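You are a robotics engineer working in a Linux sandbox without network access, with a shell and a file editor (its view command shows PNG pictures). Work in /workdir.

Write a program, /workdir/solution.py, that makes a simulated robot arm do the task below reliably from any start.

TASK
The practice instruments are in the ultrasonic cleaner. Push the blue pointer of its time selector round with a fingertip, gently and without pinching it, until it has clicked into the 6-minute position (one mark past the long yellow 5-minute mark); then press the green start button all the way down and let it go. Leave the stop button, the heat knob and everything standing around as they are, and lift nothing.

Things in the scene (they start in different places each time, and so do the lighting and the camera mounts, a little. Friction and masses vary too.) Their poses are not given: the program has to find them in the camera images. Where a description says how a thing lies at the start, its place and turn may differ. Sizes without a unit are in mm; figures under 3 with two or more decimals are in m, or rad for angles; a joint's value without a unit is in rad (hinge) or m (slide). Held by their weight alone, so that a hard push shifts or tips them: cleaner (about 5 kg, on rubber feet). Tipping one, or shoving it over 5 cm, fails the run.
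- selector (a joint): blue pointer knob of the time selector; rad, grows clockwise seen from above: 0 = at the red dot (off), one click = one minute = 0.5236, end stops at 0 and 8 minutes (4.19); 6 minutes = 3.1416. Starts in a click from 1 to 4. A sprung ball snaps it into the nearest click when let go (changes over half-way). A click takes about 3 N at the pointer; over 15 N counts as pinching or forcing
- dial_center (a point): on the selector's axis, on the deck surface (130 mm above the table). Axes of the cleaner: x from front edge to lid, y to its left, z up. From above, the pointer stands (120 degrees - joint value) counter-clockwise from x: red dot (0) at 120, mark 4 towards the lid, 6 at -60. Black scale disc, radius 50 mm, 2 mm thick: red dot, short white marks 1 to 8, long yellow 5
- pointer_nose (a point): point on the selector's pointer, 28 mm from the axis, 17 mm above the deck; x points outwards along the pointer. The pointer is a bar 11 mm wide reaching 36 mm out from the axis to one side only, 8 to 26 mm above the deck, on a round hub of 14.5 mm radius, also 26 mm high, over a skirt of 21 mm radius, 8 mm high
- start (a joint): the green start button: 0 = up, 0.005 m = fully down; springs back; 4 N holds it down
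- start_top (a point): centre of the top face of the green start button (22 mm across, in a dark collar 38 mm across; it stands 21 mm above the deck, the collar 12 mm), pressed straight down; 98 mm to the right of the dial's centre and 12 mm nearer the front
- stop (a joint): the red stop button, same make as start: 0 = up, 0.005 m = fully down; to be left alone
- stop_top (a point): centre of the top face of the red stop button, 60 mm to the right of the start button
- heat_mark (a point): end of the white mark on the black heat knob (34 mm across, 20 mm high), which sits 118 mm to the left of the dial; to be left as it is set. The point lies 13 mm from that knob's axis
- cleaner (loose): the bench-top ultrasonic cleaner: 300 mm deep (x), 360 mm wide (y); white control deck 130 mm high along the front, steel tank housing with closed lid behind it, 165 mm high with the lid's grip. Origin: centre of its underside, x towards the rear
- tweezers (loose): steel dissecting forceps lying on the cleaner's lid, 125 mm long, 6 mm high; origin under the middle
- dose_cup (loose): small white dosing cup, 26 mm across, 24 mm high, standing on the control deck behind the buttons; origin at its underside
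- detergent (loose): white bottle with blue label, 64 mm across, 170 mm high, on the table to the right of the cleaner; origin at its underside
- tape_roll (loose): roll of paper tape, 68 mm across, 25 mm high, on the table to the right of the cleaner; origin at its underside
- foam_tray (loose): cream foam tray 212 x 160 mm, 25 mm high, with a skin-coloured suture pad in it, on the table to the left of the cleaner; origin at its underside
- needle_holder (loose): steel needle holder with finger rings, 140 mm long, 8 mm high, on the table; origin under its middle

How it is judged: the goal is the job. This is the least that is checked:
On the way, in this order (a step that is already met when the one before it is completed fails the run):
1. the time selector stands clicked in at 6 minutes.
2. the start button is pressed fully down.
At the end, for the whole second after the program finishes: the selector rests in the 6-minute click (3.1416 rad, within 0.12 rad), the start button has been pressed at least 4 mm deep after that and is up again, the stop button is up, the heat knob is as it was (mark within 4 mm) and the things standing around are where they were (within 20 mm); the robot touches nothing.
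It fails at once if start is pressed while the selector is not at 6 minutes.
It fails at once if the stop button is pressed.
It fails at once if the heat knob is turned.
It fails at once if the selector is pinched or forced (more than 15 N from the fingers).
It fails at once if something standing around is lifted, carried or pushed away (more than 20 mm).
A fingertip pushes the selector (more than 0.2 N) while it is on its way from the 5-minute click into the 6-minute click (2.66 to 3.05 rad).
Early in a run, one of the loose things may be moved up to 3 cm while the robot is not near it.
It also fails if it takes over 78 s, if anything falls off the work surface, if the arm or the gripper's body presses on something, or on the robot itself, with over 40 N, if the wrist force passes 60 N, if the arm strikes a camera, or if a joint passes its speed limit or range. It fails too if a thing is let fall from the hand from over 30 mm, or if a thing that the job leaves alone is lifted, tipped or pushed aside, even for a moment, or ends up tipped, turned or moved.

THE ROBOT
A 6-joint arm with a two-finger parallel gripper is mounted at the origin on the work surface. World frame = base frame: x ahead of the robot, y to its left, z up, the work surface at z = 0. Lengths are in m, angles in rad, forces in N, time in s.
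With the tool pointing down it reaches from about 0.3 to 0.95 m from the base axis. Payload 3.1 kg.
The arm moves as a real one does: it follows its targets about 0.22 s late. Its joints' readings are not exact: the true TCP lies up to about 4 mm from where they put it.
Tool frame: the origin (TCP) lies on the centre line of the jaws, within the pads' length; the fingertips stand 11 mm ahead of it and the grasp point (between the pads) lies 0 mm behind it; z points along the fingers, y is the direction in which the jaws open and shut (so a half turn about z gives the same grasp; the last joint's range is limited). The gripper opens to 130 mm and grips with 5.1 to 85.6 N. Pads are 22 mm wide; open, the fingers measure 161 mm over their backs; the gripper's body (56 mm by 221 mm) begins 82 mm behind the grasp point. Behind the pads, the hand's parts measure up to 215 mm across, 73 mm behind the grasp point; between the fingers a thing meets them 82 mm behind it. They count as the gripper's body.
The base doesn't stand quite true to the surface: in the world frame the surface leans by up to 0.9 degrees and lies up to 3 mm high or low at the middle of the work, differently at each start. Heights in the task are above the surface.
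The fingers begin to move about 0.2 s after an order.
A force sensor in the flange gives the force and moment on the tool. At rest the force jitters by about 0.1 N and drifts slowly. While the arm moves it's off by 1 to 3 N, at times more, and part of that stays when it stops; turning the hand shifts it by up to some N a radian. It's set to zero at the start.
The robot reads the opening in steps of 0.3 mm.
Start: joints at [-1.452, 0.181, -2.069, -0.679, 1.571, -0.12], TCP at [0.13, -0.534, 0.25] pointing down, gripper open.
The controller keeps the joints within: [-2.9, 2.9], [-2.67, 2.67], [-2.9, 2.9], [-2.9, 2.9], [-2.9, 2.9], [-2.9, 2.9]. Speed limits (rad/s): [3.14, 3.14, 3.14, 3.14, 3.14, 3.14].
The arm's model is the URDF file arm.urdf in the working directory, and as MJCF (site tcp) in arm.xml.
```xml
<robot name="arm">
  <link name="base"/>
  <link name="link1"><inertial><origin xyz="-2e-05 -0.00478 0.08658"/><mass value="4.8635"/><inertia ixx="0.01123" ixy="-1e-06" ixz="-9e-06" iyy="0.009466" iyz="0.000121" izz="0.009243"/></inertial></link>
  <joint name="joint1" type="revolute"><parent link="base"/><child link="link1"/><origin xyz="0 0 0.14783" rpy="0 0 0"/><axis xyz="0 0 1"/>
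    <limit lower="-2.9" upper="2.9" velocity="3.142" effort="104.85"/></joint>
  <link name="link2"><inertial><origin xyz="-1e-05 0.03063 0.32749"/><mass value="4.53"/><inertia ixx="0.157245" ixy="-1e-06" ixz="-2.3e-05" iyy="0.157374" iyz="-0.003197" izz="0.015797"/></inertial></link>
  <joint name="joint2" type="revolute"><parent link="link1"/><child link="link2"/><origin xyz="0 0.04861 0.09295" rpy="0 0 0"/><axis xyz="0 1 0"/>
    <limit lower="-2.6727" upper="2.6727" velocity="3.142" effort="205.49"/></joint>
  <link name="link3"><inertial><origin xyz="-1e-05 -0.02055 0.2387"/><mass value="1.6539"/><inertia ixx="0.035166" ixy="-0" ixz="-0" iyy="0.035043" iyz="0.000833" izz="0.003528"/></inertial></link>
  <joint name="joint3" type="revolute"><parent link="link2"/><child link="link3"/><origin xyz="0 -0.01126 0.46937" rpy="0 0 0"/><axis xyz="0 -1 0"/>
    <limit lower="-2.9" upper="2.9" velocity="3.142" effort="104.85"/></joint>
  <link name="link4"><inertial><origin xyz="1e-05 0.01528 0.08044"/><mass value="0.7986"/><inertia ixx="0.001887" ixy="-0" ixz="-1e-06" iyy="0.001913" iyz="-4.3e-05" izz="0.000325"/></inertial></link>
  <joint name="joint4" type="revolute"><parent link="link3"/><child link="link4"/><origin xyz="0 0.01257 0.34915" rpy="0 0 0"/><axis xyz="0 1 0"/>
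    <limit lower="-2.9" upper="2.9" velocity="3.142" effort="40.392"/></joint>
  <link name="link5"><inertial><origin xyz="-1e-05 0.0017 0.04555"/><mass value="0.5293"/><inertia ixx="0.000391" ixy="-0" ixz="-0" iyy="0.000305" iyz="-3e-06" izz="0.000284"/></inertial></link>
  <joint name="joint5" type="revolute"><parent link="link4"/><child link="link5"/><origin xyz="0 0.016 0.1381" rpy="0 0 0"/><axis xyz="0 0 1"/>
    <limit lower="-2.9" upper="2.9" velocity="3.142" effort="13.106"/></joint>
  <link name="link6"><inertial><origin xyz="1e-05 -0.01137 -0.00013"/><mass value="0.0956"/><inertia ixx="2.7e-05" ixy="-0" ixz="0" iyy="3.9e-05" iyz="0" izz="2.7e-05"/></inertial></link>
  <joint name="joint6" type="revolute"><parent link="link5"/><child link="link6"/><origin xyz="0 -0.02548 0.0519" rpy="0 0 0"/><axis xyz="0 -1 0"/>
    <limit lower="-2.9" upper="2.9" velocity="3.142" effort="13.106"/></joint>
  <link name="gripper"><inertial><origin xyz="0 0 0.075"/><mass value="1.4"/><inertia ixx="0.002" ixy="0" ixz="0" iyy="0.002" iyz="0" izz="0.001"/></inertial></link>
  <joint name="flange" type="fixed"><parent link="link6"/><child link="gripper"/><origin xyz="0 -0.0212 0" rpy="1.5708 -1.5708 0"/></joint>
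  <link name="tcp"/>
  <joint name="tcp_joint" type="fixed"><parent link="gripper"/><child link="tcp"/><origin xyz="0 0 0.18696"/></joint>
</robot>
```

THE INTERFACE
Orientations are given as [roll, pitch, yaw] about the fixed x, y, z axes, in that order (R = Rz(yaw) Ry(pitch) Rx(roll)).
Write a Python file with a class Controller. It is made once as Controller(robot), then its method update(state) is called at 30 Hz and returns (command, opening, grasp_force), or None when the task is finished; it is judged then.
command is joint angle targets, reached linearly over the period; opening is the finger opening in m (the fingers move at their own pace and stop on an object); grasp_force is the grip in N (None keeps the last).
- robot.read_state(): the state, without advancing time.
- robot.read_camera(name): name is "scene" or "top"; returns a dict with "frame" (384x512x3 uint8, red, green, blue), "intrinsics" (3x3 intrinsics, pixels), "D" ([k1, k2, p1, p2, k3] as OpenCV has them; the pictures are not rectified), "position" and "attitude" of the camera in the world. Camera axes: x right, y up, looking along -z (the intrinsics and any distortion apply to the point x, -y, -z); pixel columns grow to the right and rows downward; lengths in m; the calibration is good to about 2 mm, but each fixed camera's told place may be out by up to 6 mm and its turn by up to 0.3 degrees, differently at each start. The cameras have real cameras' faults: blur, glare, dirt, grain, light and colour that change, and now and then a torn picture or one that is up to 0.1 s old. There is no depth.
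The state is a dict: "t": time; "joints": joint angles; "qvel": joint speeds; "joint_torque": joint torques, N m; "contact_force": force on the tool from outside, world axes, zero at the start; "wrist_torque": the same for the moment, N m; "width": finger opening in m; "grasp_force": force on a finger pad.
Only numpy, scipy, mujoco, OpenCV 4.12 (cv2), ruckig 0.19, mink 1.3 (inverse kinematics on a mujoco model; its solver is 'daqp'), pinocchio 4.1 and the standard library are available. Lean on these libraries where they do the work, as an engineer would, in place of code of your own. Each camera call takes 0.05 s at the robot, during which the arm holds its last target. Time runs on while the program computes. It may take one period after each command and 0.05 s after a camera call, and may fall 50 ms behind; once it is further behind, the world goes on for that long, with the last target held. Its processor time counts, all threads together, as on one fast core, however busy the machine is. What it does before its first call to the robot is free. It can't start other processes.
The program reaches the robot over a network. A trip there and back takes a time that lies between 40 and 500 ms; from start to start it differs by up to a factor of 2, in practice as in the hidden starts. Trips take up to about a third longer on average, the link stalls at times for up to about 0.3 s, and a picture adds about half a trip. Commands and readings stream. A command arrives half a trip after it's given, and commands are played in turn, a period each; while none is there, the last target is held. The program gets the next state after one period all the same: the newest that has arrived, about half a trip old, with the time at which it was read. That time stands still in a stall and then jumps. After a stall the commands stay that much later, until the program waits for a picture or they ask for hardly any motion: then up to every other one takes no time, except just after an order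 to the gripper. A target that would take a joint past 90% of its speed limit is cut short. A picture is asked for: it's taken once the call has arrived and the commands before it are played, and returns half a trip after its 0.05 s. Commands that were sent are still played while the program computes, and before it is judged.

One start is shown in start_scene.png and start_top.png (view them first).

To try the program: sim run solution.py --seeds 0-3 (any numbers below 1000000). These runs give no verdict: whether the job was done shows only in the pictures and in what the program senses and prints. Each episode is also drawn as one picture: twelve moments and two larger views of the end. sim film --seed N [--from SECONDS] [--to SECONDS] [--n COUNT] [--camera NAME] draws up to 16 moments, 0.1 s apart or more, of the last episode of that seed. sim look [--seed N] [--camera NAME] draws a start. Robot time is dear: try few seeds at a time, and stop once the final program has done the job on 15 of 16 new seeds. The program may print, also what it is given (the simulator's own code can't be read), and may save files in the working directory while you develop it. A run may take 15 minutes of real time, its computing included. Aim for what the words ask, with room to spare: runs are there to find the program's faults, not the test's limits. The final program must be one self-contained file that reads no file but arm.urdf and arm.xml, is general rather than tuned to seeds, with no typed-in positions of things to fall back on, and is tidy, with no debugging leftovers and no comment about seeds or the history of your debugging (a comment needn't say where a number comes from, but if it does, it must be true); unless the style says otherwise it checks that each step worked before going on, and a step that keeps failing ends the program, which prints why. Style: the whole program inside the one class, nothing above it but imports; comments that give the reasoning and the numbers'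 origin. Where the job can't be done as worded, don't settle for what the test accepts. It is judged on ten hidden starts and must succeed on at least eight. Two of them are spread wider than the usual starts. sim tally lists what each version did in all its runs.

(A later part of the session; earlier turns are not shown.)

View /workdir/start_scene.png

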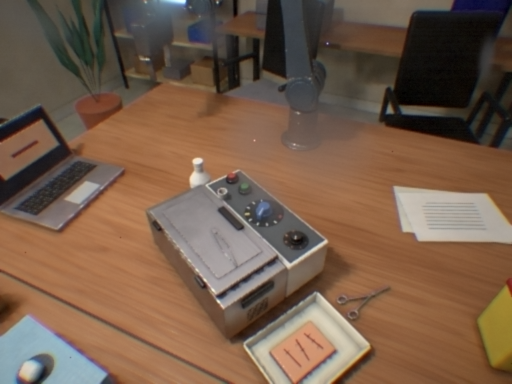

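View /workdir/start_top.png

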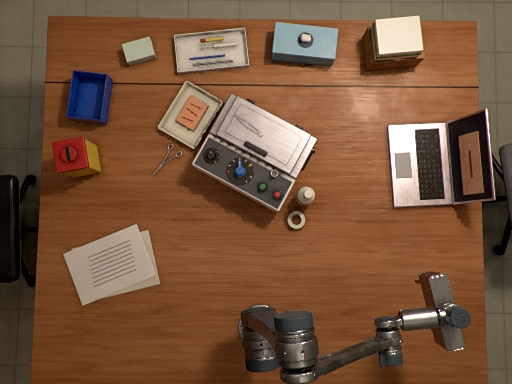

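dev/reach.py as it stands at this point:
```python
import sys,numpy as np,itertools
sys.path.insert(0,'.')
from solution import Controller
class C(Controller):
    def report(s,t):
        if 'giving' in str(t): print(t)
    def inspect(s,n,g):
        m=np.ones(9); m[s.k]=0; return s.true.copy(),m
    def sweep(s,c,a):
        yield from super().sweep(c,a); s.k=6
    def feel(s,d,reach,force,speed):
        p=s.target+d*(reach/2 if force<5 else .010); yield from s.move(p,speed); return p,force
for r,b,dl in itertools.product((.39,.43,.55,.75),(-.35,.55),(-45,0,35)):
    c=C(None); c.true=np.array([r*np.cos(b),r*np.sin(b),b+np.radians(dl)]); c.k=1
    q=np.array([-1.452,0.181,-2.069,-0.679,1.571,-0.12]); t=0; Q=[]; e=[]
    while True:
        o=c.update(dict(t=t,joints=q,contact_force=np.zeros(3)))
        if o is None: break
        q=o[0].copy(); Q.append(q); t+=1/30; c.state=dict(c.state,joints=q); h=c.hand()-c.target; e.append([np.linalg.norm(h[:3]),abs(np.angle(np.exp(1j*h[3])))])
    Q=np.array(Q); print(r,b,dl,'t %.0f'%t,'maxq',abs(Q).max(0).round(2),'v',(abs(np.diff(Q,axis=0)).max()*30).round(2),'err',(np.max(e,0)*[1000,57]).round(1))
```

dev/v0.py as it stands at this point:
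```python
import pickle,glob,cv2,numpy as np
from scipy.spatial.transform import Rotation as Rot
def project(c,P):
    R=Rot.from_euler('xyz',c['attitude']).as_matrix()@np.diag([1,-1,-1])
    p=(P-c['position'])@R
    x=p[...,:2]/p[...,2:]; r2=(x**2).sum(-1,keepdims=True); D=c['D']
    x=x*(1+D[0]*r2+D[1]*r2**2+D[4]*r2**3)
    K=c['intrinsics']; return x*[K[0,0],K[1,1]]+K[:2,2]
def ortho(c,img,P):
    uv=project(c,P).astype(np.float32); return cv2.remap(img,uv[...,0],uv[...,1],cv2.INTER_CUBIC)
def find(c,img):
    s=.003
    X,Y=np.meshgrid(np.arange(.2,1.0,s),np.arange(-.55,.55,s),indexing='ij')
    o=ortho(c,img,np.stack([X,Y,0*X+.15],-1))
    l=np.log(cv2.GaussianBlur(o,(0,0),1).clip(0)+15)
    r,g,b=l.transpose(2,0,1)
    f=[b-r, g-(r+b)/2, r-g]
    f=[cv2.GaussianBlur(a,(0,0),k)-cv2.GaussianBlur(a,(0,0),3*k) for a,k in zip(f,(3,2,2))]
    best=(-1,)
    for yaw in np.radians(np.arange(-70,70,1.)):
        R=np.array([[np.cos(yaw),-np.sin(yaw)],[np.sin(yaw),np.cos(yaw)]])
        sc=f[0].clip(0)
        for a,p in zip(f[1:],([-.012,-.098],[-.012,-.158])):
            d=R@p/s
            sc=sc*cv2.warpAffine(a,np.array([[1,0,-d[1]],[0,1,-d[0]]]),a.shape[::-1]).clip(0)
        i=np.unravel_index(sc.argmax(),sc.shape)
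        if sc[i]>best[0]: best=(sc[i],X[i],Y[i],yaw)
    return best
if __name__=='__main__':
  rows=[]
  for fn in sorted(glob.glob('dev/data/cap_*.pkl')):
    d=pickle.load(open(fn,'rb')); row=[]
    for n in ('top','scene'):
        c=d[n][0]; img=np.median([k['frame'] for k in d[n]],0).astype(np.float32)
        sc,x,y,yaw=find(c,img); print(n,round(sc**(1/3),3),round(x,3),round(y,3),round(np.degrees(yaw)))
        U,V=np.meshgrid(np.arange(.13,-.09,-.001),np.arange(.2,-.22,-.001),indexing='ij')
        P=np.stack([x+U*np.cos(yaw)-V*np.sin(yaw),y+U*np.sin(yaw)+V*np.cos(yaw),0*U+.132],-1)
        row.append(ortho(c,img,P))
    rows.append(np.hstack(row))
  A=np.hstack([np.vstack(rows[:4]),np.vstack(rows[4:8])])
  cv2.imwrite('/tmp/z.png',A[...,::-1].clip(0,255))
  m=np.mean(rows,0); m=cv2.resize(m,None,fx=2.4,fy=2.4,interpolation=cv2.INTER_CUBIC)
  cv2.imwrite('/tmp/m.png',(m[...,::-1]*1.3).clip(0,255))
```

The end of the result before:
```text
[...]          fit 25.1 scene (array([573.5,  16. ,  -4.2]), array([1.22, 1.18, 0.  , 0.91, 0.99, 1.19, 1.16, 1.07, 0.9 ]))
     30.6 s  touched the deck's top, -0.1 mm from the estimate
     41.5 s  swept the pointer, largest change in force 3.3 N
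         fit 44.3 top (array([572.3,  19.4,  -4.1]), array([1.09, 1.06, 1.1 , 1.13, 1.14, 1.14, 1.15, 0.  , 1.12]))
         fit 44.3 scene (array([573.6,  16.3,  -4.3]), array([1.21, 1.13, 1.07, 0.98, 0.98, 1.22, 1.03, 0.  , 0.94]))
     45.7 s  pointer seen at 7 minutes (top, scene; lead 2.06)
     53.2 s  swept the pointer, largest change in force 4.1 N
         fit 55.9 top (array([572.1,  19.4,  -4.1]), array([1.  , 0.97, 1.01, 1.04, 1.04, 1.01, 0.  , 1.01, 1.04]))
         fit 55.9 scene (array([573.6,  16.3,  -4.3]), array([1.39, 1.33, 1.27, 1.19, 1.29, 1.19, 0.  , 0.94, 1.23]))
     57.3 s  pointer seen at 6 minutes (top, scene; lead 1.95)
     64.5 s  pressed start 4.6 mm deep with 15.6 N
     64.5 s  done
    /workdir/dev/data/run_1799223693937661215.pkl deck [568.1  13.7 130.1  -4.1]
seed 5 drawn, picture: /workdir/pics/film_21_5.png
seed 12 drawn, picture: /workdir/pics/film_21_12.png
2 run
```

```bash
cd /workdir; awk 'length>101{print FILENAME": "FNR": "length}' solution.py; sed -n 1,420p solution.py
```

```text
solution.py: 136: 103
import cv2
import mink
import mujoco
import numpy as np
import ruckig
from scipy.optimize import least_squares
from scipy.spatial.transform import Rotation
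from scipy.special import expit


class Controller:
    """Sets the cleaner's time selector to 6 minutes with a fingertip, then presses start.

    1. Both cameras find the control deck and the click that the pointer stands in.
    2. Their mounts and the arm's readings can be out by over 10 mm together, but a click is
       only about 15 mm wide at the pointer. So the shut fingers touch the deck's front, left
       side and top lightly, which places the dial in the arm's own coordinates.
    3. The back of one shut finger sweeps the pointer round; shut fingers cannot pinch it.
    4. The hand stands aside and the cameras read the pointer. Only if they see 6 minutes
       is the start button pressed, until its end stop is felt.

    The job is a generator that yields once per control period. A hand pose is (x, y, z, yaw)
    of the fingertips, pointing down. The deck frame has the cleaner's axes and its origin on
    the dial's axis at deck level; points in a horizontal plane are complex numbers x + iy.
    """

    class Failed(Exception):
        """A step did not work; the message says why."""

    PERIOD = 1 / 30
    ATTEMPTS = 3

    # From the task description.
    DECK_HEIGHT = 0.130
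    CLICK = np.pi / 6
    GOAL_CLICK = 6
    POINTER_HALF_WIDTH = 0.0055
    START, STOP, HEAT = -0.012 - 0.098j, -0.012 - 0.158j, 0.118j
    BUTTON_TOP, BUTTON_TRAVEL = 0.021, 0.005
    TIP_AHEAD_OF_TCP = 0.011
    FINGER_HALF_WIDTH = 0.011

    # Measured in camera pictures rectified onto the deck.
    FRONT_EDGE, LEFT_EDGE = -0.062, 0.167
    # From the jaws' centre line to the tapered back of a shut finger, where it meets the pointer;
    # read off the pictures and checked against where the clicks' force sets in.
    FINGER_BACK = 0.009
    # The best click's lead over the next, in log misfit. Measured: over 0.5 on the deck, under
    # 0.3 where the drawing of the deck has settled on something else.
    CLEAR_LEAD = 0.3

    # Free deck between the dial's scale and the start button's collar, near both jobs.
    BARE_SPOT = -0.046 - 0.053j
    # The lid's grip, the tallest part of the cleaner, stands 35 mm above the deck.
    HOVER = 0.050
    # Long moves clear the 170 mm bottle.
    TRAVEL_Z = 0.23
    # The tip sweeps 6 mm above the knob's skirt and overlaps the pointer's upper 12 mm. Its
    # 22 mm wide back spans 21 to 43 mm from the axis: 7 mm clear of the hub, 15 mm on the pointer.
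    SWEEP_HEIGHT, SWEEP_RADIUS = 0.014, 0.032

    def __init__(self, robot):
        cv2.setNumThreads(1)
        self.model = mujoco.MjModel.from_xml_path("arm.xml")
        self.kinematics = mink.Configuration(self.model)
        # Should the last joint reach its limit, the hand's yaw gives way and not its position.
        self.tcp_task = mink.FrameTask("tcp", "site", 1.0, orientation_cost=[1.0, 1.0, 0.01])
        self.limits = [mink.ConfigurationLimit(self.model, min_distance_from_limits=0.01)]
        self.robot = robot
        self.state = None
        self.joints = None  # the joint target
        self.target = None  # the hand pose that it stands for
        self.deck = None  # pose of the deck frame
        self.views = {}  # camera name -> (x, y, yaw) of the deck as that camera last saw it
        self.steps = self.run()

    def update(self, state):
        self.state = state
        try:
            next(self.steps)
        except StopIteration:
            return None
        return self.joints, 0.0, 15.0  # lightly shut throughout

    # ---------------------------------------------------------------- the job

    def run(self):
        self.joints = np.array(self.state["joints"])
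        self.target = self.hand()
        try:
            click = yield from self.read_selector()
            yield from self.locate_by_touch()
            yield from self.set_selector(click)
            yield from self.press_start()
            self.report("done")
        except self.Failed as reason:
            self.report(f"giving up: {reason}")
        yield from self.rise(self.TRAVEL_Z)
        yield from self.settle()

    def report(self, text):
        print(f"{self.state['t']:5.1f} s  {text}")

    def on_deck(self, point, height, turn=0.0):
        """The hand pose at a point of the deck frame."""
        x, y, z, yaw = self.deck
        offset = point * np.exp(1j * yaw)
        return np.array([x + offset.real, y + offset.imag, z + height, yaw + turn])

    def locate_by_touch(self):
        """Corrects the deck's position by touching its front, its left side and its top."""
        yield from self.cleaner_moved()
        for _ in range(self.ATTEMPTS):
            try:
                yield from self.touch_sides()
                felt = True
            except self.Failed as reason:
                self.report(reason)
                felt = False
            # A move between the last look and a touch would be counted twice, so it means a redo.
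            if not (yield from self.cleaner_moved()) and felt:
                break
        else:
            raise self.Failed("could not locate the deck's sides by touch")
        # The height can be out by 3 mm for the table, 3 mm for its lean and 4 mm for the arm.
        yield from self.touch("top", self.on_deck(self.BARE_SPOT, 0), (0, 0, -1), gap=0.012)

    def touch_sides(self):
        """Meets two sides 15 mm below their top edge with the fingers' flat flanks."""
        # The front is touched as near the dial as can be, so that an error in yaw counts for
        # little, but if possible 0.38 m or more from the base: closer in, the elbow nears its limit.
        edge = self.FRONT_EDGE - self.FINGER_HALF_WIDTH
        places = [self.on_deck(edge + 1j * y, -0.015)
                  for y in (0, 0.05, -0.05, 0.1, -0.1, 0.14, -0.14)]
        front = max(places, key=lambda pose: min(np.hypot(*pose[:2]), 0.38))
        # The gap covers the top camera's worst case of 6 mm + 0.3 degrees x 1.8 m, and the arm's 4 mm.
        yield from self.touch("front", front, (1, 0, 0), gap=0.020)
        edge = self.LEFT_EDGE + self.FINGER_HALF_WIDTH
        left = self.on_deck(-0.02 + 1j * edge, -0.015, turn=np.pi / 2)
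        yield from self.touch("left side", left, (0, -1, 0), gap=0.020)

    def touch(self, name, expected, direction, gap):
        """Feels for a face from `gap` before its expected place and shifts the deck to match."""
        inward = np.append(Rotation.from_euler("z", self.deck[3]).apply(direction), 0.0)
        start = expected - gap * inward
        yield from self.hover_over(start)
        yield from self.move(start, speed=0.10)
        try:
            # At this speed the force jitters by about 0.3 N (measured), so 2.5 N is a contact.
            contact, _ = yield from self.feel(inward, 2 * gap, force=2.5, speed=0.0055)
        finally:
            yield from self.move(self.target - 0.006 * inward, speed=0.05)
        error = (contact - expected) @ inward
        self.deck += error * inward
        self.report(f"touched the deck's {name}, {1000 * error:+.1f} mm from the estimate")

    def cleaner_moved(self):
        """Looks at the deck past the hovering hand, and follows it if it has moved."""
        yield from self.hover_over(self.on_deck(self.BARE_SPOT, self.HOVER))
        yield from self.settle()
        before = self.deck.copy()
        view = self.inspect("scene", self.views.values()) if "scene" in self.views else None
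        if view:
            self.adopt({"scene": view[0]})
        else:
            yield from self.stand_aside()
            yield from self.read_selector()
        return not np.array_equal(self.deck, before)

    def set_selector(self, click):
        """Sweeps the pointer to the goal until the cameras confirm that it is there."""
        aim = self.GOAL_CLICK
        for _ in range(self.ATTEMPTS):
            if click == self.GOAL_CLICK:
                return
            yield from self.sweep(click, aim)
            yield from self.stand_aside()
            click = yield from self.read_selector()
            if abs(self.GOAL_CLICK - click) == 1:  # a near miss shows which way the aim is off
                aim += 0.3 * (self.GOAL_CLICK - click)
        if click != self.GOAL_CLICK:
            raise self.Failed(f"the selector stays at {click} minutes")

    def pointer_angle(self, click):
        return np.radians(120) - click * self.CLICK

    def sweep(self, click, aim):
        """Pushes the pointer from `click` to `aim`, the finger's back parallel to its side."""
        way = np.sign(self.GOAL_CLICK - click)  # +1 is clockwise
        # Trailing by 1.5 mm centres the aim: the ball pulls the pointer in from 9 mm short (finger
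        # on its tip), but takes it on to the next click from 5.5 mm past (finger near the hub).
        behind = way * (self.POINTER_HALF_WIDTH + self.FINGER_BACK + 0.0015)

        def pose(angle):
            point = (self.SWEEP_RADIUS + 1j * behind) * np.exp(1j * angle)
            return self.on_deck(point, self.SWEEP_HEIGHT, angle)

        def arc(begin, end, rate):
            return self.follow(lambda s: pose(begin + s * (end - begin)), rate / abs(end - begin))

        # The finger comes down 0.4 rad behind the pointer: 9 mm clear at its inner edge.
        first = self.pointer_angle(click) + way * 0.4
        yield from self.hover_over(pose(first))
        yield from self.move(pose(first), speed=0.04)
        yield from self.settle()
        # The force's zero shifts as the hand turns, so it is tracked with a 1 s time constant.
        zero, peak = self.force(), 0.0
        for _ in arc(first, self.pointer_angle(aim), rate=0.55):
            yield
            zero += (self.force() - zero) * self.PERIOD
            peak = max(peak, np.linalg.norm(self.force() - zero))
            if peak > 9.0:  # three times a click's force: something is in the way
                break
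        else:
            yield from self.settle()
        # Back off before rising, so that the finger does not drag on the pointer.
        last = self.target[3] - self.deck[3]
        yield from arc(last, last + way * 0.3, rate=0.8)
        self.report(f"swept the pointer, largest change in force {peak:.1f} N")

    def press_start(self):
        """Presses the start button onto its end stop and lets it go."""
        down = np.array([0.0, 0.0, -1.0, 0.0])
        above = self.on_deck(self.START, self.BUTTON_TOP + 0.005)
        yield from self.hover_over(above)
        for _ in range(self.ATTEMPTS):
            yield from self.move(above, speed=0.05)
            # The spring gives 4 N at most, so 7 N means the end stop.
            bottom, force = yield from self.feel(down, 0.015, force=7.0, speed=0.004)
            yield from self.move(above, speed=0.03)
            depth = self.deck[2] + self.BUTTON_TOP - bottom[2]
            self.report(f"pressed start {1000 * depth:.1f} mm deep with {force:.1f} N")
            # The table's lean is worth 1 mm between the button and the bare spot; the collar
            # would stop the finger 4 mm lower than the end stop does.
            if abs(depth - self.BUTTON_TRAVEL) < 0.002:
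                return
        raise self.Failed("the start button did not stop where its end stop should be")

    # ---------------------------------------------------------------- motion

    def force(self):
        return np.array(self.state["contact_force"])

    def hand(self):
        """The hand pose that the joints report."""
        self.kinematics.update(np.array(self.state["joints"]))
        tcp = self.kinematics.get_transform_frame_to_world("tcp", "site").as_matrix()
        tip = tcp[:3, 3] + self.TIP_AHEAD_OF_TCP * tcp[:3, 2]
        return np.append(tip, np.arctan2(tcp[1, 0], tcp[0, 0]))

    def command(self, pose):
        """Sets the joint target for a hand pose close to the last one."""
        self.tcp_task.set_target(mink.SE3.from_rotation_and_translation(
            mink.SO3.from_rpy_radians(np.pi, 0.0, pose[3]),
            pose[:3] + [0.0, 0.0, self.TIP_AHEAD_OF_TCP]))
        self.kinematics.update(self.joints)
        for _ in range(3):
            step = mink.solve_ik(self.kinematics, [self.tcp_task], 1.0, "daqp", limits=self.limits)
            self.kinematics.integrate_inplace(step, 1.0)
        self.joints, self.target = self.kinematics.q, np.array(pose)

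    def follow(self, path, rate):
        """Runs path(s) from s = 0 to 1, at up to `rate` per second, reached in about 0.3 s."""
        request, profile = ruckig.InputParameter(1), ruckig.Trajectory(1)
        request.current_position, request.target_position = [0.0], [1.0]
        request.max_velocity, request.max_acceleration = [rate], [5 * rate]
        request.max_jerk = [50 * rate]
        ruckig.Ruckig(1).calculate(request, profile)
        for t in np.arange(0.0, profile.duration, self.PERIOD) + self.PERIOD:
            self.command(path(profile.at_time(min(t, profile.duration))[0][0]))
            yield

    def move(self, goal, speed=0.30, round_base=False):
        """Moves in a straight line, or on an arc round the base, turning at up to 1.5 rad/s."""
        start = self.target
        seconds = max(np.linalg.norm(goal[:3] - start[:3]) / speed, abs(goal[3] - start[3]) / 1.5)
        begin, end = complex(*start[:2]), complex(*goal[:2])

        def path(s):
            pose = start + s * (goal - start)
            if round_base:
                point = begin * (end / begin) ** s
                pose[:2] = point.real, point.imag
            return pose

        if seconds > 1e-3:
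            yield from self.follow(path, 1 / seconds)

    def rise(self, z):
        x, y, now, yaw = self.target
        yield from self.move(np.array([x, y, max(now, z), yaw]), speed=0.20)

    def hover_over(self, pose):
        """Goes up, then across to above `pose`; from travel height it stays there all the way."""
        far = self.target[2] > self.TRAVEL_Z - 0.001
        z = self.TRAVEL_Z if far else max(self.deck[2] + self.HOVER, pose[2])
        yield from self.rise(z)
        yield from self.move(np.array([pose[0], pose[1], z, pose[3]]), round_base=far)
        z = max(self.deck[2] + self.HOVER, pose[2])
        yield from self.move(np.array([pose[0], pose[1], z, pose[3]]), speed=0.20)

    def stand_aside(self):
        """Swings 0.8 rad to the right of the dial, out of both cameras' view of the deck."""
        bearing = np.arctan2(self.deck[1], self.deck[0]) - 0.8
        aside = np.array([0.45 * np.cos(bearing), 0.45 * np.sin(bearing), self.TRAVEL_Z, bearing])
        yield from self.rise(self.TRAVEL_Z)
        yield from self.move(aside, speed=0.35, round_base=True)
        yield from self.settle()

    def settle(self):
        """Waits for the arm, which lags by 0.22 s and the network's delay, to reach its target."""
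        for _ in range(90):
            yield
            if np.linalg.norm((self.hand() - self.target)[:3]) < 0.0005:
                return

    def mean_force(self, periods):
        readings = []
        for _ in range(periods):
            yield
            readings.append(self.force())
        return np.mean(readings, axis=0)

    def feel(self, direction, reach, force, speed):
        """Creeps along `direction` until `force` resists. Returns the hand pose and the force.

        The arm gives about 9 N per mm that its target lies inside a surface (measured). The
        target never leads the reported position by more than 2 mm, which keeps the force near
        20 N at worst, however late the readings come: too little to shift the cleaner.
        """
        yield from self.settle()
        zero = yield from self.mean_force(6)
        start, advance = self.target, 0.0
        for _ in range(int(3 * reach / speed / self.PERIOD)):
            reached = (self.hand() - start) @ direction
            if (zero - self.force()) @ direction[:3] > force:
                # Take back the spare lead so that the force stops growing, and wait out the lag:
                # a real contact lasts, noise doesn't.
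                advance = min(advance, reached + force / 7000)
                self.command(start + advance * direction)
                yield from self.mean_force(9)
                held = (zero - (yield from self.mean_force(4))) @ direction[:3]
                if held > 0.75 * force:
                    return self.hand(), held
            elif reached > reach:
                break
            advance = min(advance + speed * self.PERIOD, reached + 0.002)
            self.command(start + advance * direction)
            yield
        raise self.Failed(f"felt nothing within {1000 * reach:.0f} mm")

    # ---------------------------------------------------------------- vision

    def read_selector(self):
        """Finds the deck in both cameras and returns the click that the pointer stands in."""
        for _ in range(self.ATTEMPTS):
            poses, misfit = {}, np.zeros(9)
            for name in ("top", "scene"):
                view = self.inspect(name, [*poses.values(), *self.views.values()])
                if view:
                    poses[name] = view[0]
                    misfit += view[1]
            yield
            best, second = np.argsort(misfit)[:2]
            lead = misfit[second] - misfit[best]  # small if the cameras disagree
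            if lead > self.CLEAR_LEAD:
                self.report(f"pointer seen at {best} minutes ({', '.join(poses)}; lead {lead:.2f})")
                self.adopt(poses)
                return int(best)
        raise self.Failed("cannot make out the deck and its pointer in the pictures")

    def adopt(self, poses):
        """Takes in the deck's (x, y, yaw) as seen by one or both cameras."""
        if self.deck is None:
            x, y, yaw = np.mean(list(poses.values()), axis=0)
            self.deck = np.array([x, y, self.DECK_HEIGHT, yaw])
        # A camera's error stays the same, so the change that it sees is far better than its pose.
        changes = [poses[name] - self.views[name] for name in poses if name in self.views]
        change = np.mean(changes, axis=0) if changes else np.zeros(3)
        if np.hypot(*change[:2]) > 0.004 or abs(change[2]) > 0.035:
            self.report(f"the cleaner has moved by {1000 * np.hypot(*change[:2]):.0f} mm")
            self.deck[[0, 1, 3]] += change
            self.views = {name: pose + change for name, pose in self.views.items()}
        self.views = poses | self.views

    def inspect(self, name, guesses):
        """Returns the deck's (x, y, yaw) in one camera and the log misfit of each click, or None."""
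        # The median of three pictures lessens the grain and drops a torn or old one.
        shots = [self.robot.read_camera(name) for _ in range(3)]
        camera = dict(shots[-1])
        camera["frame"] = np.median([shot["frame"] for shot in shots], axis=0).astype(np.float32)
        camera["axes"] = Rotation.from_euler("xyz", camera["attitude"]).as_matrix() * [1, -1, -1]
        # The guesses serve when glare washes out the colours that the search goes by.
        for pose in (self.search_deck(camera), *guesses):
            if view := self.fit_deck(camera, pose):
                return view
        return None

    def project(self, camera, points, z):
        """Pixels of the horizontal points at height z."""
        world = np.stack([points.real, points.imag, np.full(points.shape, z)], axis=-1)
        local = (world.reshape(-1, 3) - camera["position"]) @ camera["axes"]
        pixels, _ = cv2.projectPoints(local, np.zeros(3), np.zeros(3),
                                      camera["intrinsics"], camera["D"])
        return pixels.reshape(*points.shape, 2).astype(np.float32)

    def search_deck(self, camera):
        """Rough (x, y, yaw): where a blue, a green and a red spot lie as knob and buttons do."""
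        cell = 0.004
        grid = np.arange(0.2, 1.0, cell)[:, None] + 1j * np.arange(-0.6, 0.6, cell)
        pixels = self.project(camera, grid, self.DECK_HEIGHT + 0.013)  # half-way up the knob
        plan = cv2.remap(camera["frame"], pixels, None, cv2.INTER_LINEAR)
        # Log colour ratios against their surroundings hardly depend on the light.
        red, green, blue = cv2.split(np.log(plan + 15))

        def spots(colour, size):
            near, wide = (cv2.GaussianBlur(colour, (0, 0), k * size / cell) for k in (1, 3))
            return np.maximum(near - wide, 0)

        def seen_from_dial(image, offset):
```

```bash
cd /workdir; python - <<'E'
s=open('solution.py').read()
def rep(a,b):
    global s
    assert s.count(a)==1,a; s=s.replace(a,b)
rep('''            click = yield from self.read_selector()
            yield from self.locate_by_touch()''','''            click = yield from self.survey()
            yield from self.locate_by_touch()''')
rep('''        yield from self.rise(self.TRAVEL_Z)
        yield from self.settle()

    def report''','''        yield from self.rise(self.TRAVEL_Z)

    def report''')
rep('''    def locate_by_touch(self):
        """Corrects the deck's position by touching its front, its left side and its top."""
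        yield from self.cleaner_moved()
''','''    def survey(self):
        """Finds the deck and returns the click. Two looks must agree, lest one caught it moving."""
        for _ in range(self.ATTEMPTS):
            self.deck, self.views = None, {}
            yield from self.read_selector()
            first = self.deck.copy()
            click = yield from self.read_selector()
            if np.array_equal(self.deck, first):
                return click
        raise self.Failed("the cleaner keeps moving")

    def locate_by_touch(self):
        """Corrects the deck's position by touching its front, its left side and its top."""
        yield from self.cleaner_moved()
        if self.state["width"] > 0.002:
            raise self.Failed("the fingers did not shut")
''')
rep("# camera name -> (x, y, yaw) of the deck as that camera last saw it","# camera name -> (x, y, yaw) of the deck according to that camera")
rep("        # The gap covers the top camera's worst case of 6 mm + 0.3 degrees x 1.8 m, and the arm's 4 mm.","        # The gap covers the top camera's worst case, 6 mm + 0.3 degrees x 1.8 m, plus the arm's 4 mm.")
rep('''        for _ in range(90):
            yield
            if np.linalg.norm((self.hand() - self.target)[:3]) < 0.0005:
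                return
''','''        for _ in range(75):
            yield
            error = np.linalg.norm((self.hand() - self.target)[:3])
            if error < 0.0005:
                return
        if error > 0.003:
            raise self.Failed(f"the arm stays {1000 * error:.0f} mm from its target")
''')
rep('''            # A move between the last look and a touch would be counted twice, so it means a redo.
''','''            # Touches made while the cleaner was being moved are worthless, so that means a redo.
''')
open('solution.py','w').write(s)
E
python dev/reach.py | head -3; time sim run solution.py --seeds 100-103
```

```text
seed 100: ran (53.75 s, 1.43 s of it while the program computed)
  peaks (forces smoothed over 0.04 s; joint_speed as a share of its limit): {'wrist_N': 18.42, 'joint_speed': 0.43}
  printed:
      1.3 s  pointer seen at 2 minutes (top, scene; lead 2.13)
      2.6 s  pointer seen at 2 minutes (top, scene; lead 2.14)
     14.4 s  touched the deck's front, +0.8 mm from the estimate
     22.2 s  touched the deck's left side, -4.2 mm from the estimate
     30.6 s  touched the deck's top, +2.6 mm from the estimate
     40.0 s  swept the pointer, largest change in force 2.7 N
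     44.1 s  pointer seen at 6 minutes (top, scene; lead 1.67)
     51.7 s  pressed start 5.4 mm deep with 11.6 N
     51.7 s  done
seed 101: ran (51.61 s, 1.27 s of it while the program computed)
  peaks (forces smoothed over 0.04 s; joint_speed as a share of its limit): {'wrist_N': 18.57, 'joint_speed': 0.36}
  printed:
      1.3 s  pointer seen at 4 minutes (top, scene; lead 1.91)
      2.5 s  pointer seen at 4 minutes (top, scene; lead 1.90)
     13.5 s  touched the deck's front, -4.7 mm from the estimate
     22.3 s  touched the deck's left side, -1.1 mm from the estimate
     31.0 s  touched the deck's top, +2.3 mm from the estimate
     38.0 s  swept the pointer, largest change in force 3.6 N
     42.3 s  pointer seen at 6 minutes (top, scene; lead 1.88)
     49.5 s  pressed start 4.3 mm deep with 11.2 N
     49.5 s  done
seed 102: ran (54.74 s, 1.1 s of it while the program computed)
  peaks (forces smoothed over 0.04 s; joint_speed as a share of its limit): {'wrist_N': 16.34, 'joint_speed': 0.39}
  printed:
      1.5 s  pointer seen at 3 minutes (top, scene; lead 1.56)
      3.0 s  pointer seen at 3 minutes (top, scene; lead 1.58)
     14.1 s  touched the deck's front, -4.7 mm from the estimate
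     23.7 s  touched the deck's left side, +3.9 mm from the estimate
     32.5 s  touched the deck's top, +4.0 mm from the estimate
     40.7 s  swept the pointer, largest change in force 3.3 N
     45.1 s  pointer seen at 6 minutes (top, scene; lead 2.18)
     52.6 s  pressed start 5.6 mm deep with 13.1 N
     52.6 s  done
seed 103: ran (57.95 s, 1.3 s of it while the program computed)
  peaks (forces smoothed over 0.04 s; joint_speed as a share of its limit): {'wrist_N': 17.96, 'joint_speed': 0.43}
  printed:
      1.8 s  pointer seen at 2 minutes (top, scene; lead 1.54)
      3.5 s  pointer seen at 2 minutes (top, scene; lead 1.54)
     14.8 s  touched the deck's front, -2.5 mm from the estimate
     25.1 s  touched the deck's left side, +6.6 mm from the estimate
     34.1 s  touched the deck's top, +4.2 mm from the estimate
     43.6 s  swept the pointer, largest change in force 4.1 N
     48.4 s  pointer seen at 6 minutes (top, scene; lead 1.58)
     55.8 s  pressed start 5.1 mm deep with 13.2 N
     55.8 s  done
seed 100 drawn, picture: /workdir/pics/film_25_100.png
seed 101 drawn, picture: /workdir/pics/film_25_101.png
seed 102 drawn, picture: /workdir/pics/film_25_102.png
seed 103 drawn, picture: /workdir/pics/film_25_103.png
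4 run
Traceback (most recent call last):
  File "/workdir/dev/reach.py", line 17, in <module>
    o=c.update(dict(t=t,joints=q,contact_force=np.zeros(3)))
  File "/workdir/solution.py", line 80, in update
    next(self.steps)
    ~~~~^^^^^^^^^^^^
  File "/workdir/solution.py", line 92, in run
    yield from self.locate_by_touch()
  File "/workdir/solution.py", line 123, in locate_by_touch
    if self.state["width"] > 0.002:
       ~~~~~~~~~~^^^^^^^^^
KeyError: 'width'

real	4m21.876s
user	0m0.073s
sys	0m0.014s
```

```bash
cd /workdir; sed -i 's/contact_force=np.zeros(3)/width=0.,contact_force=np.zeros(3)/' dev/reach.py; cat > dev/ends.py <<'E'
import sys,glob,cv2,numpy as np
rows=[]
for s in sys.argv[1:]:
    im=cv2.imread(sorted(glob.glob('pics/film_*_%s.png'%s))[-1])
    a=cv2.resize(im[:225,:300],(600,450),interpolation=cv2.INTER_CUBIC); b=im[675:1125,600:1200]
    blend=cv2.absdiff(cv2.GaussianBlur(a,(0,0),1.5),cv2.GaussianBlur(b,(0,0),2))
    c=lambda x:cv2.resize(x[140:450,110:560],None,fx=1.35,fy=1.35,interpolation=cv2.INTER_CUBIC)
    r=np.hstack([c(a),c(b),c(cv2.multiply(blend,(3,3,3,0)))]); cv2.putText(r,s,(5,25),0,.8,(0,255,255),2); rows.append(r)
cv2.imwrite('/tmp/z.png',np.vstack(rows))
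E
python dev/ends.py 100 101 102 103
```

View /tmp/z.png

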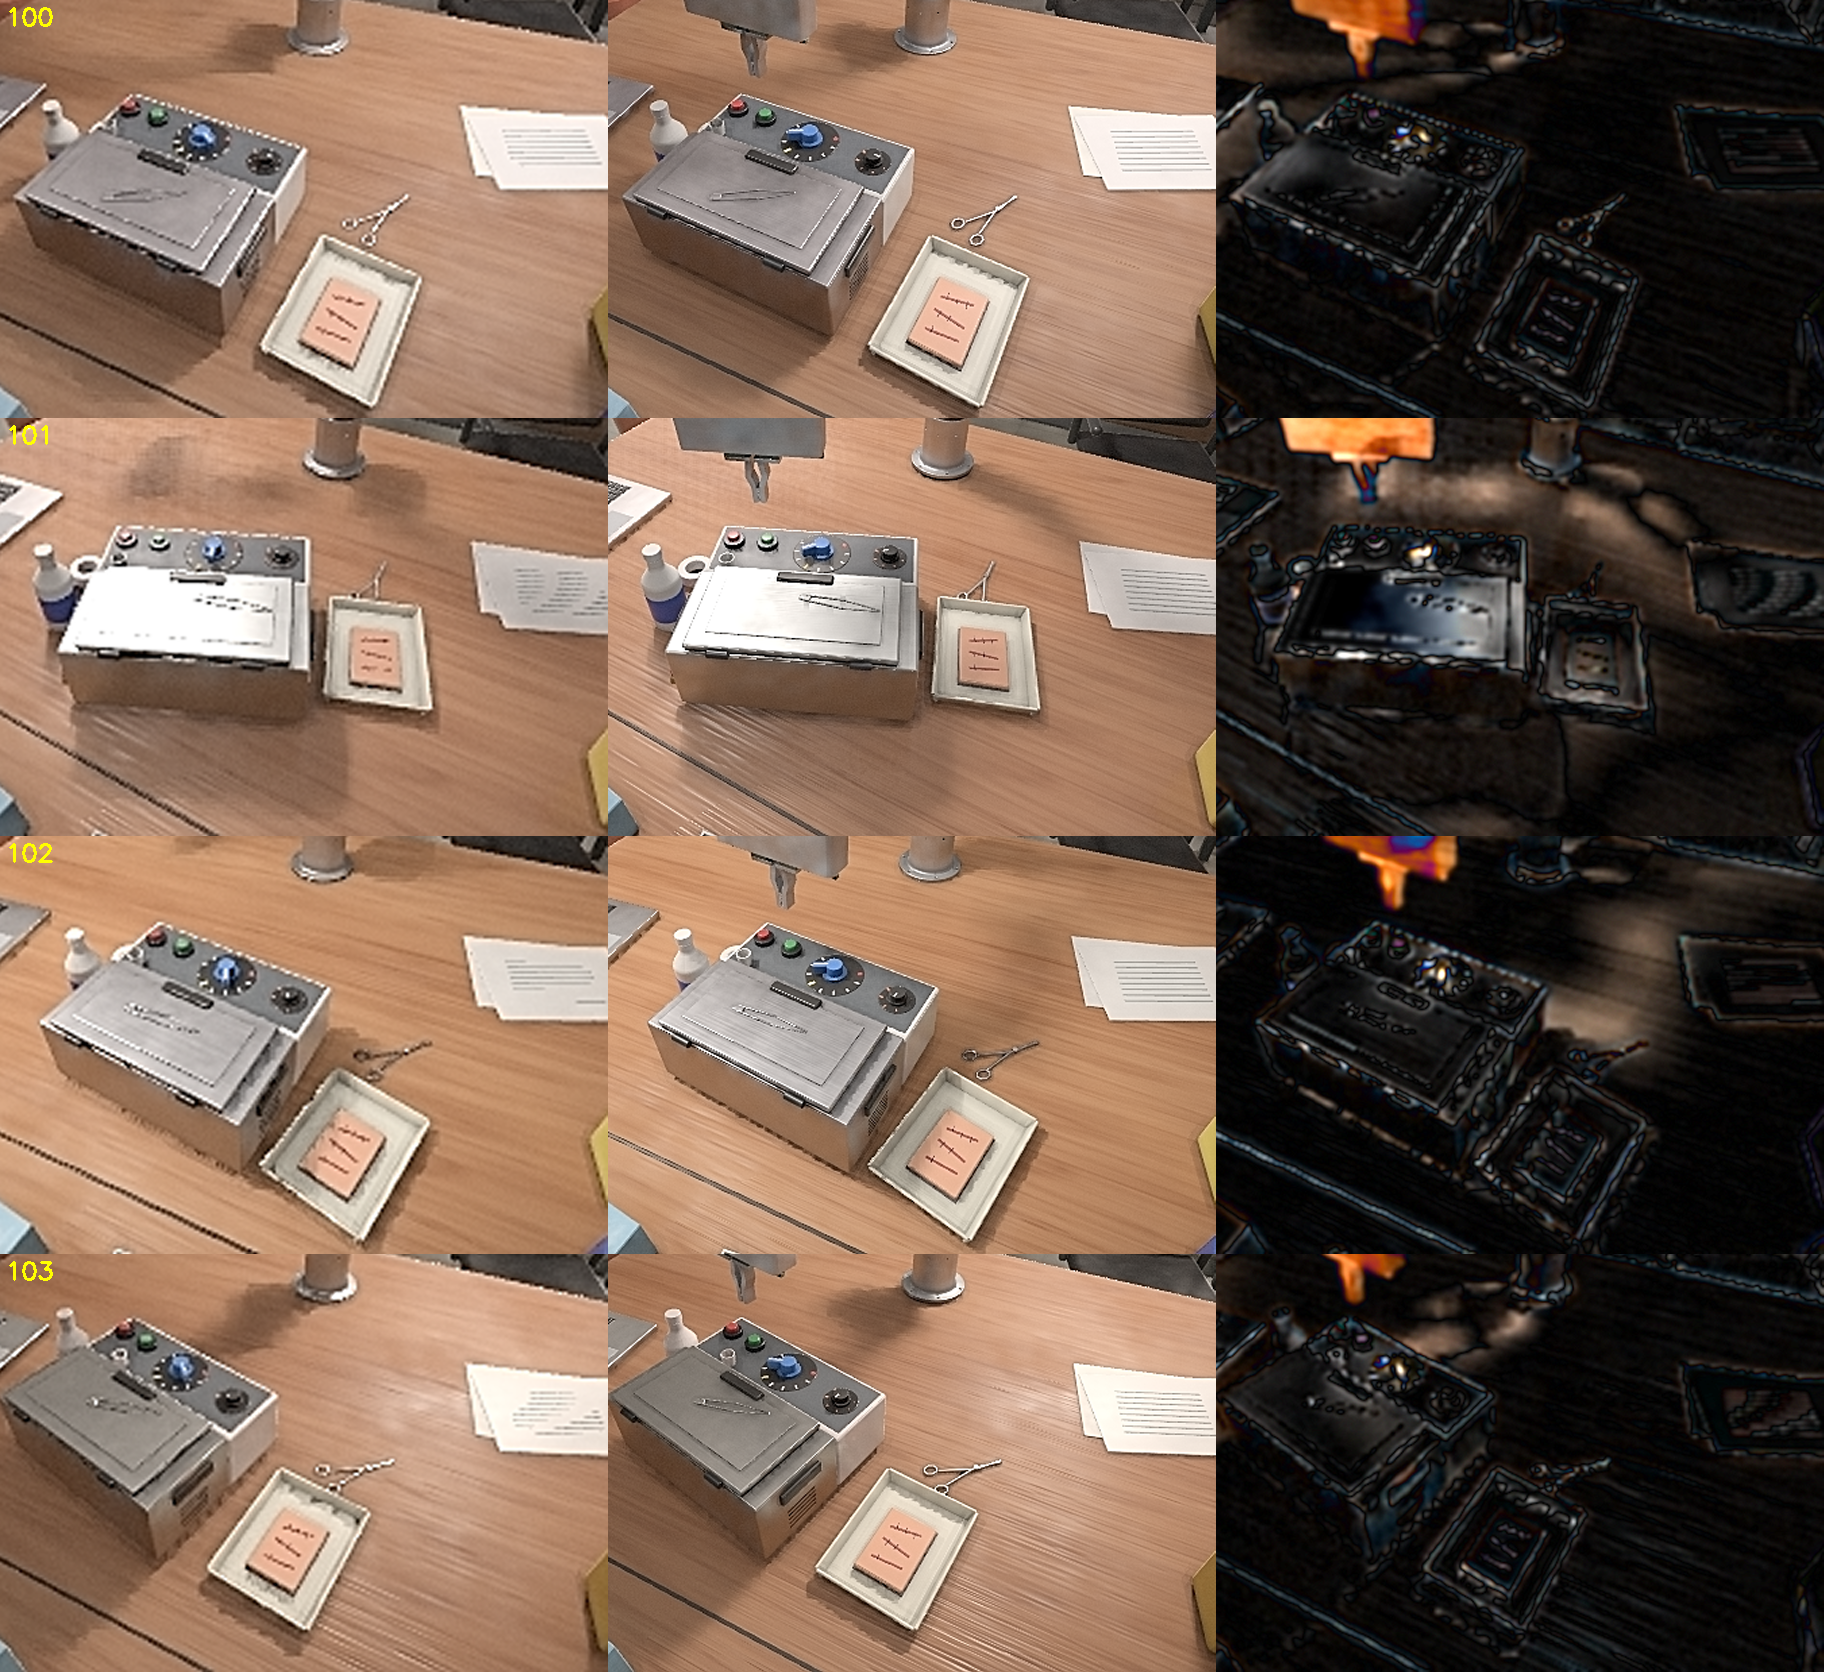

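```bash
cd /workdir; python - <<'E'
import sys,glob,pickle,numpy as np
sys.path.insert(0,'.')
from solution import Controller
c=Controller(None)
for fn in sorted(glob.glob('dev/data/run_*')):
    log,cams,msgs=pickle.load(open(fn,'rb')); out=[]
    for t,cam,p,v in cams[-2:]:
        rays,col=c.deck_pixels(cam,v[0]); ks=np.arange(5.4,6.6,.02); e=[]
        for k in ks:
            M=c.draw_deck(rays,v[0],k,.45); e.append(((col-M@np.linalg.lstsq(M,col,rcond=None)[0])**2).sum())
        out.append(round((ks[np.argmin(e)]-6)*np.pi/6,3))
    print('rest angle - pi (top, scene):',out)
E
sim run solution.py --seeds 104-107 | grep -v "pointer seen at [1-4]\|drawn"; python dev/ends.py 104 105 106 107
```

View /tmp/z.png

```text
rest angle - pi (top, scene): [np.float64(-0.0), np.float64(-0.021)]
rest angle - pi (top, scene): [np.float64(-0.0), np.float64(-0.0)]
rest angle - pi (top, scene): [np.float64(-0.0), np.float64(-0.0)]
rest angle - pi (top, scene): [np.float64(0.01), np.float64(0.031)]
seed 104: ran (56.09 s, 1.6 s of it while the program computed)
  peaks (forces smoothed over 0.04 s; joint_speed as a share of its limit): {'wrist_N': 19.94, 'joint_speed': 0.39}
  printed:
     15.6 s  touched the deck's front, +1.0 mm from the estimate
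     25.2 s  touched the deck's left side, +3.0 mm from the estimate
     33.8 s  touched the deck's top, +2.5 mm from the estimate
     41.9 s  swept the pointer, largest change in force 3.8 N
     46.3 s  pointer seen at 6 minutes (top, scene; lead 2.17)
     53.8 s  pressed start 5.9 mm deep with 16.0 N
     53.8 s  done
seed 105: ran (55.16 s, 1.84 s of it while the program computed)
  peaks (forces smoothed over 0.04 s; joint_speed as a share of its limit): {'wrist_N': 17.38, 'joint_speed': 0.43}
  printed:
     14.8 s  touched the deck's front, -2.1 mm from the estimate
     24.5 s  touched the deck's left side, +3.5 mm from the estimate
     32.2 s  touched the deck's top, -0.7 mm from the estimate
     41.5 s  swept the pointer, largest change in force 4.0 N
     45.7 s  pointer seen at 6 minutes (top, scene; lead 2.05)
     53.1 s  pressed start 5.4 mm deep with 12.6 N
     53.1 s  done
seed 106: ran (52.98 s, 1.91 s of it while the program computed)
  peaks (forces smoothed over 0.04 s; joint_speed as a share of its limit): {'wrist_N': 16.09, 'joint_speed': 0.36}
  printed:
     15.4 s  touched the deck's front, -0.0 mm from the estimate
     23.7 s  touched the deck's left side, -2.6 mm from the estimate
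     32.0 s  touched the deck's top, +2.1 mm from the estimate
     39.1 s  swept the pointer, largest change in force 3.8 N
     43.5 s  pointer seen at 6 minutes (top, scene; lead 2.02)
     50.9 s  pressed start 5.2 mm deep with 12.4 N
     50.9 s  done
seed 107: ran (52.43 s, 2.02 s of it while the program computed)
  peaks (forces smoothed over 0.04 s; joint_speed as a share of its limit): {'wrist_N': 17.74, 'joint_speed': 0.42}
  printed:
     13.3 s  touched the deck's front, -6.1 mm from the estimate
     21.4 s  touched the deck's left side, -5.4 mm from the estimate
     29.4 s  touched the deck's top, +0.8 mm from the estimate
     39.0 s  swept the pointer, largest change in force 3.5 N
     43.0 s  pointer seen at 6 minutes (top, scene; lead 1.92)
     50.3 s  pressed start 5.3 mm deep with 14.6 N
     50.3 s  done
4 run
```

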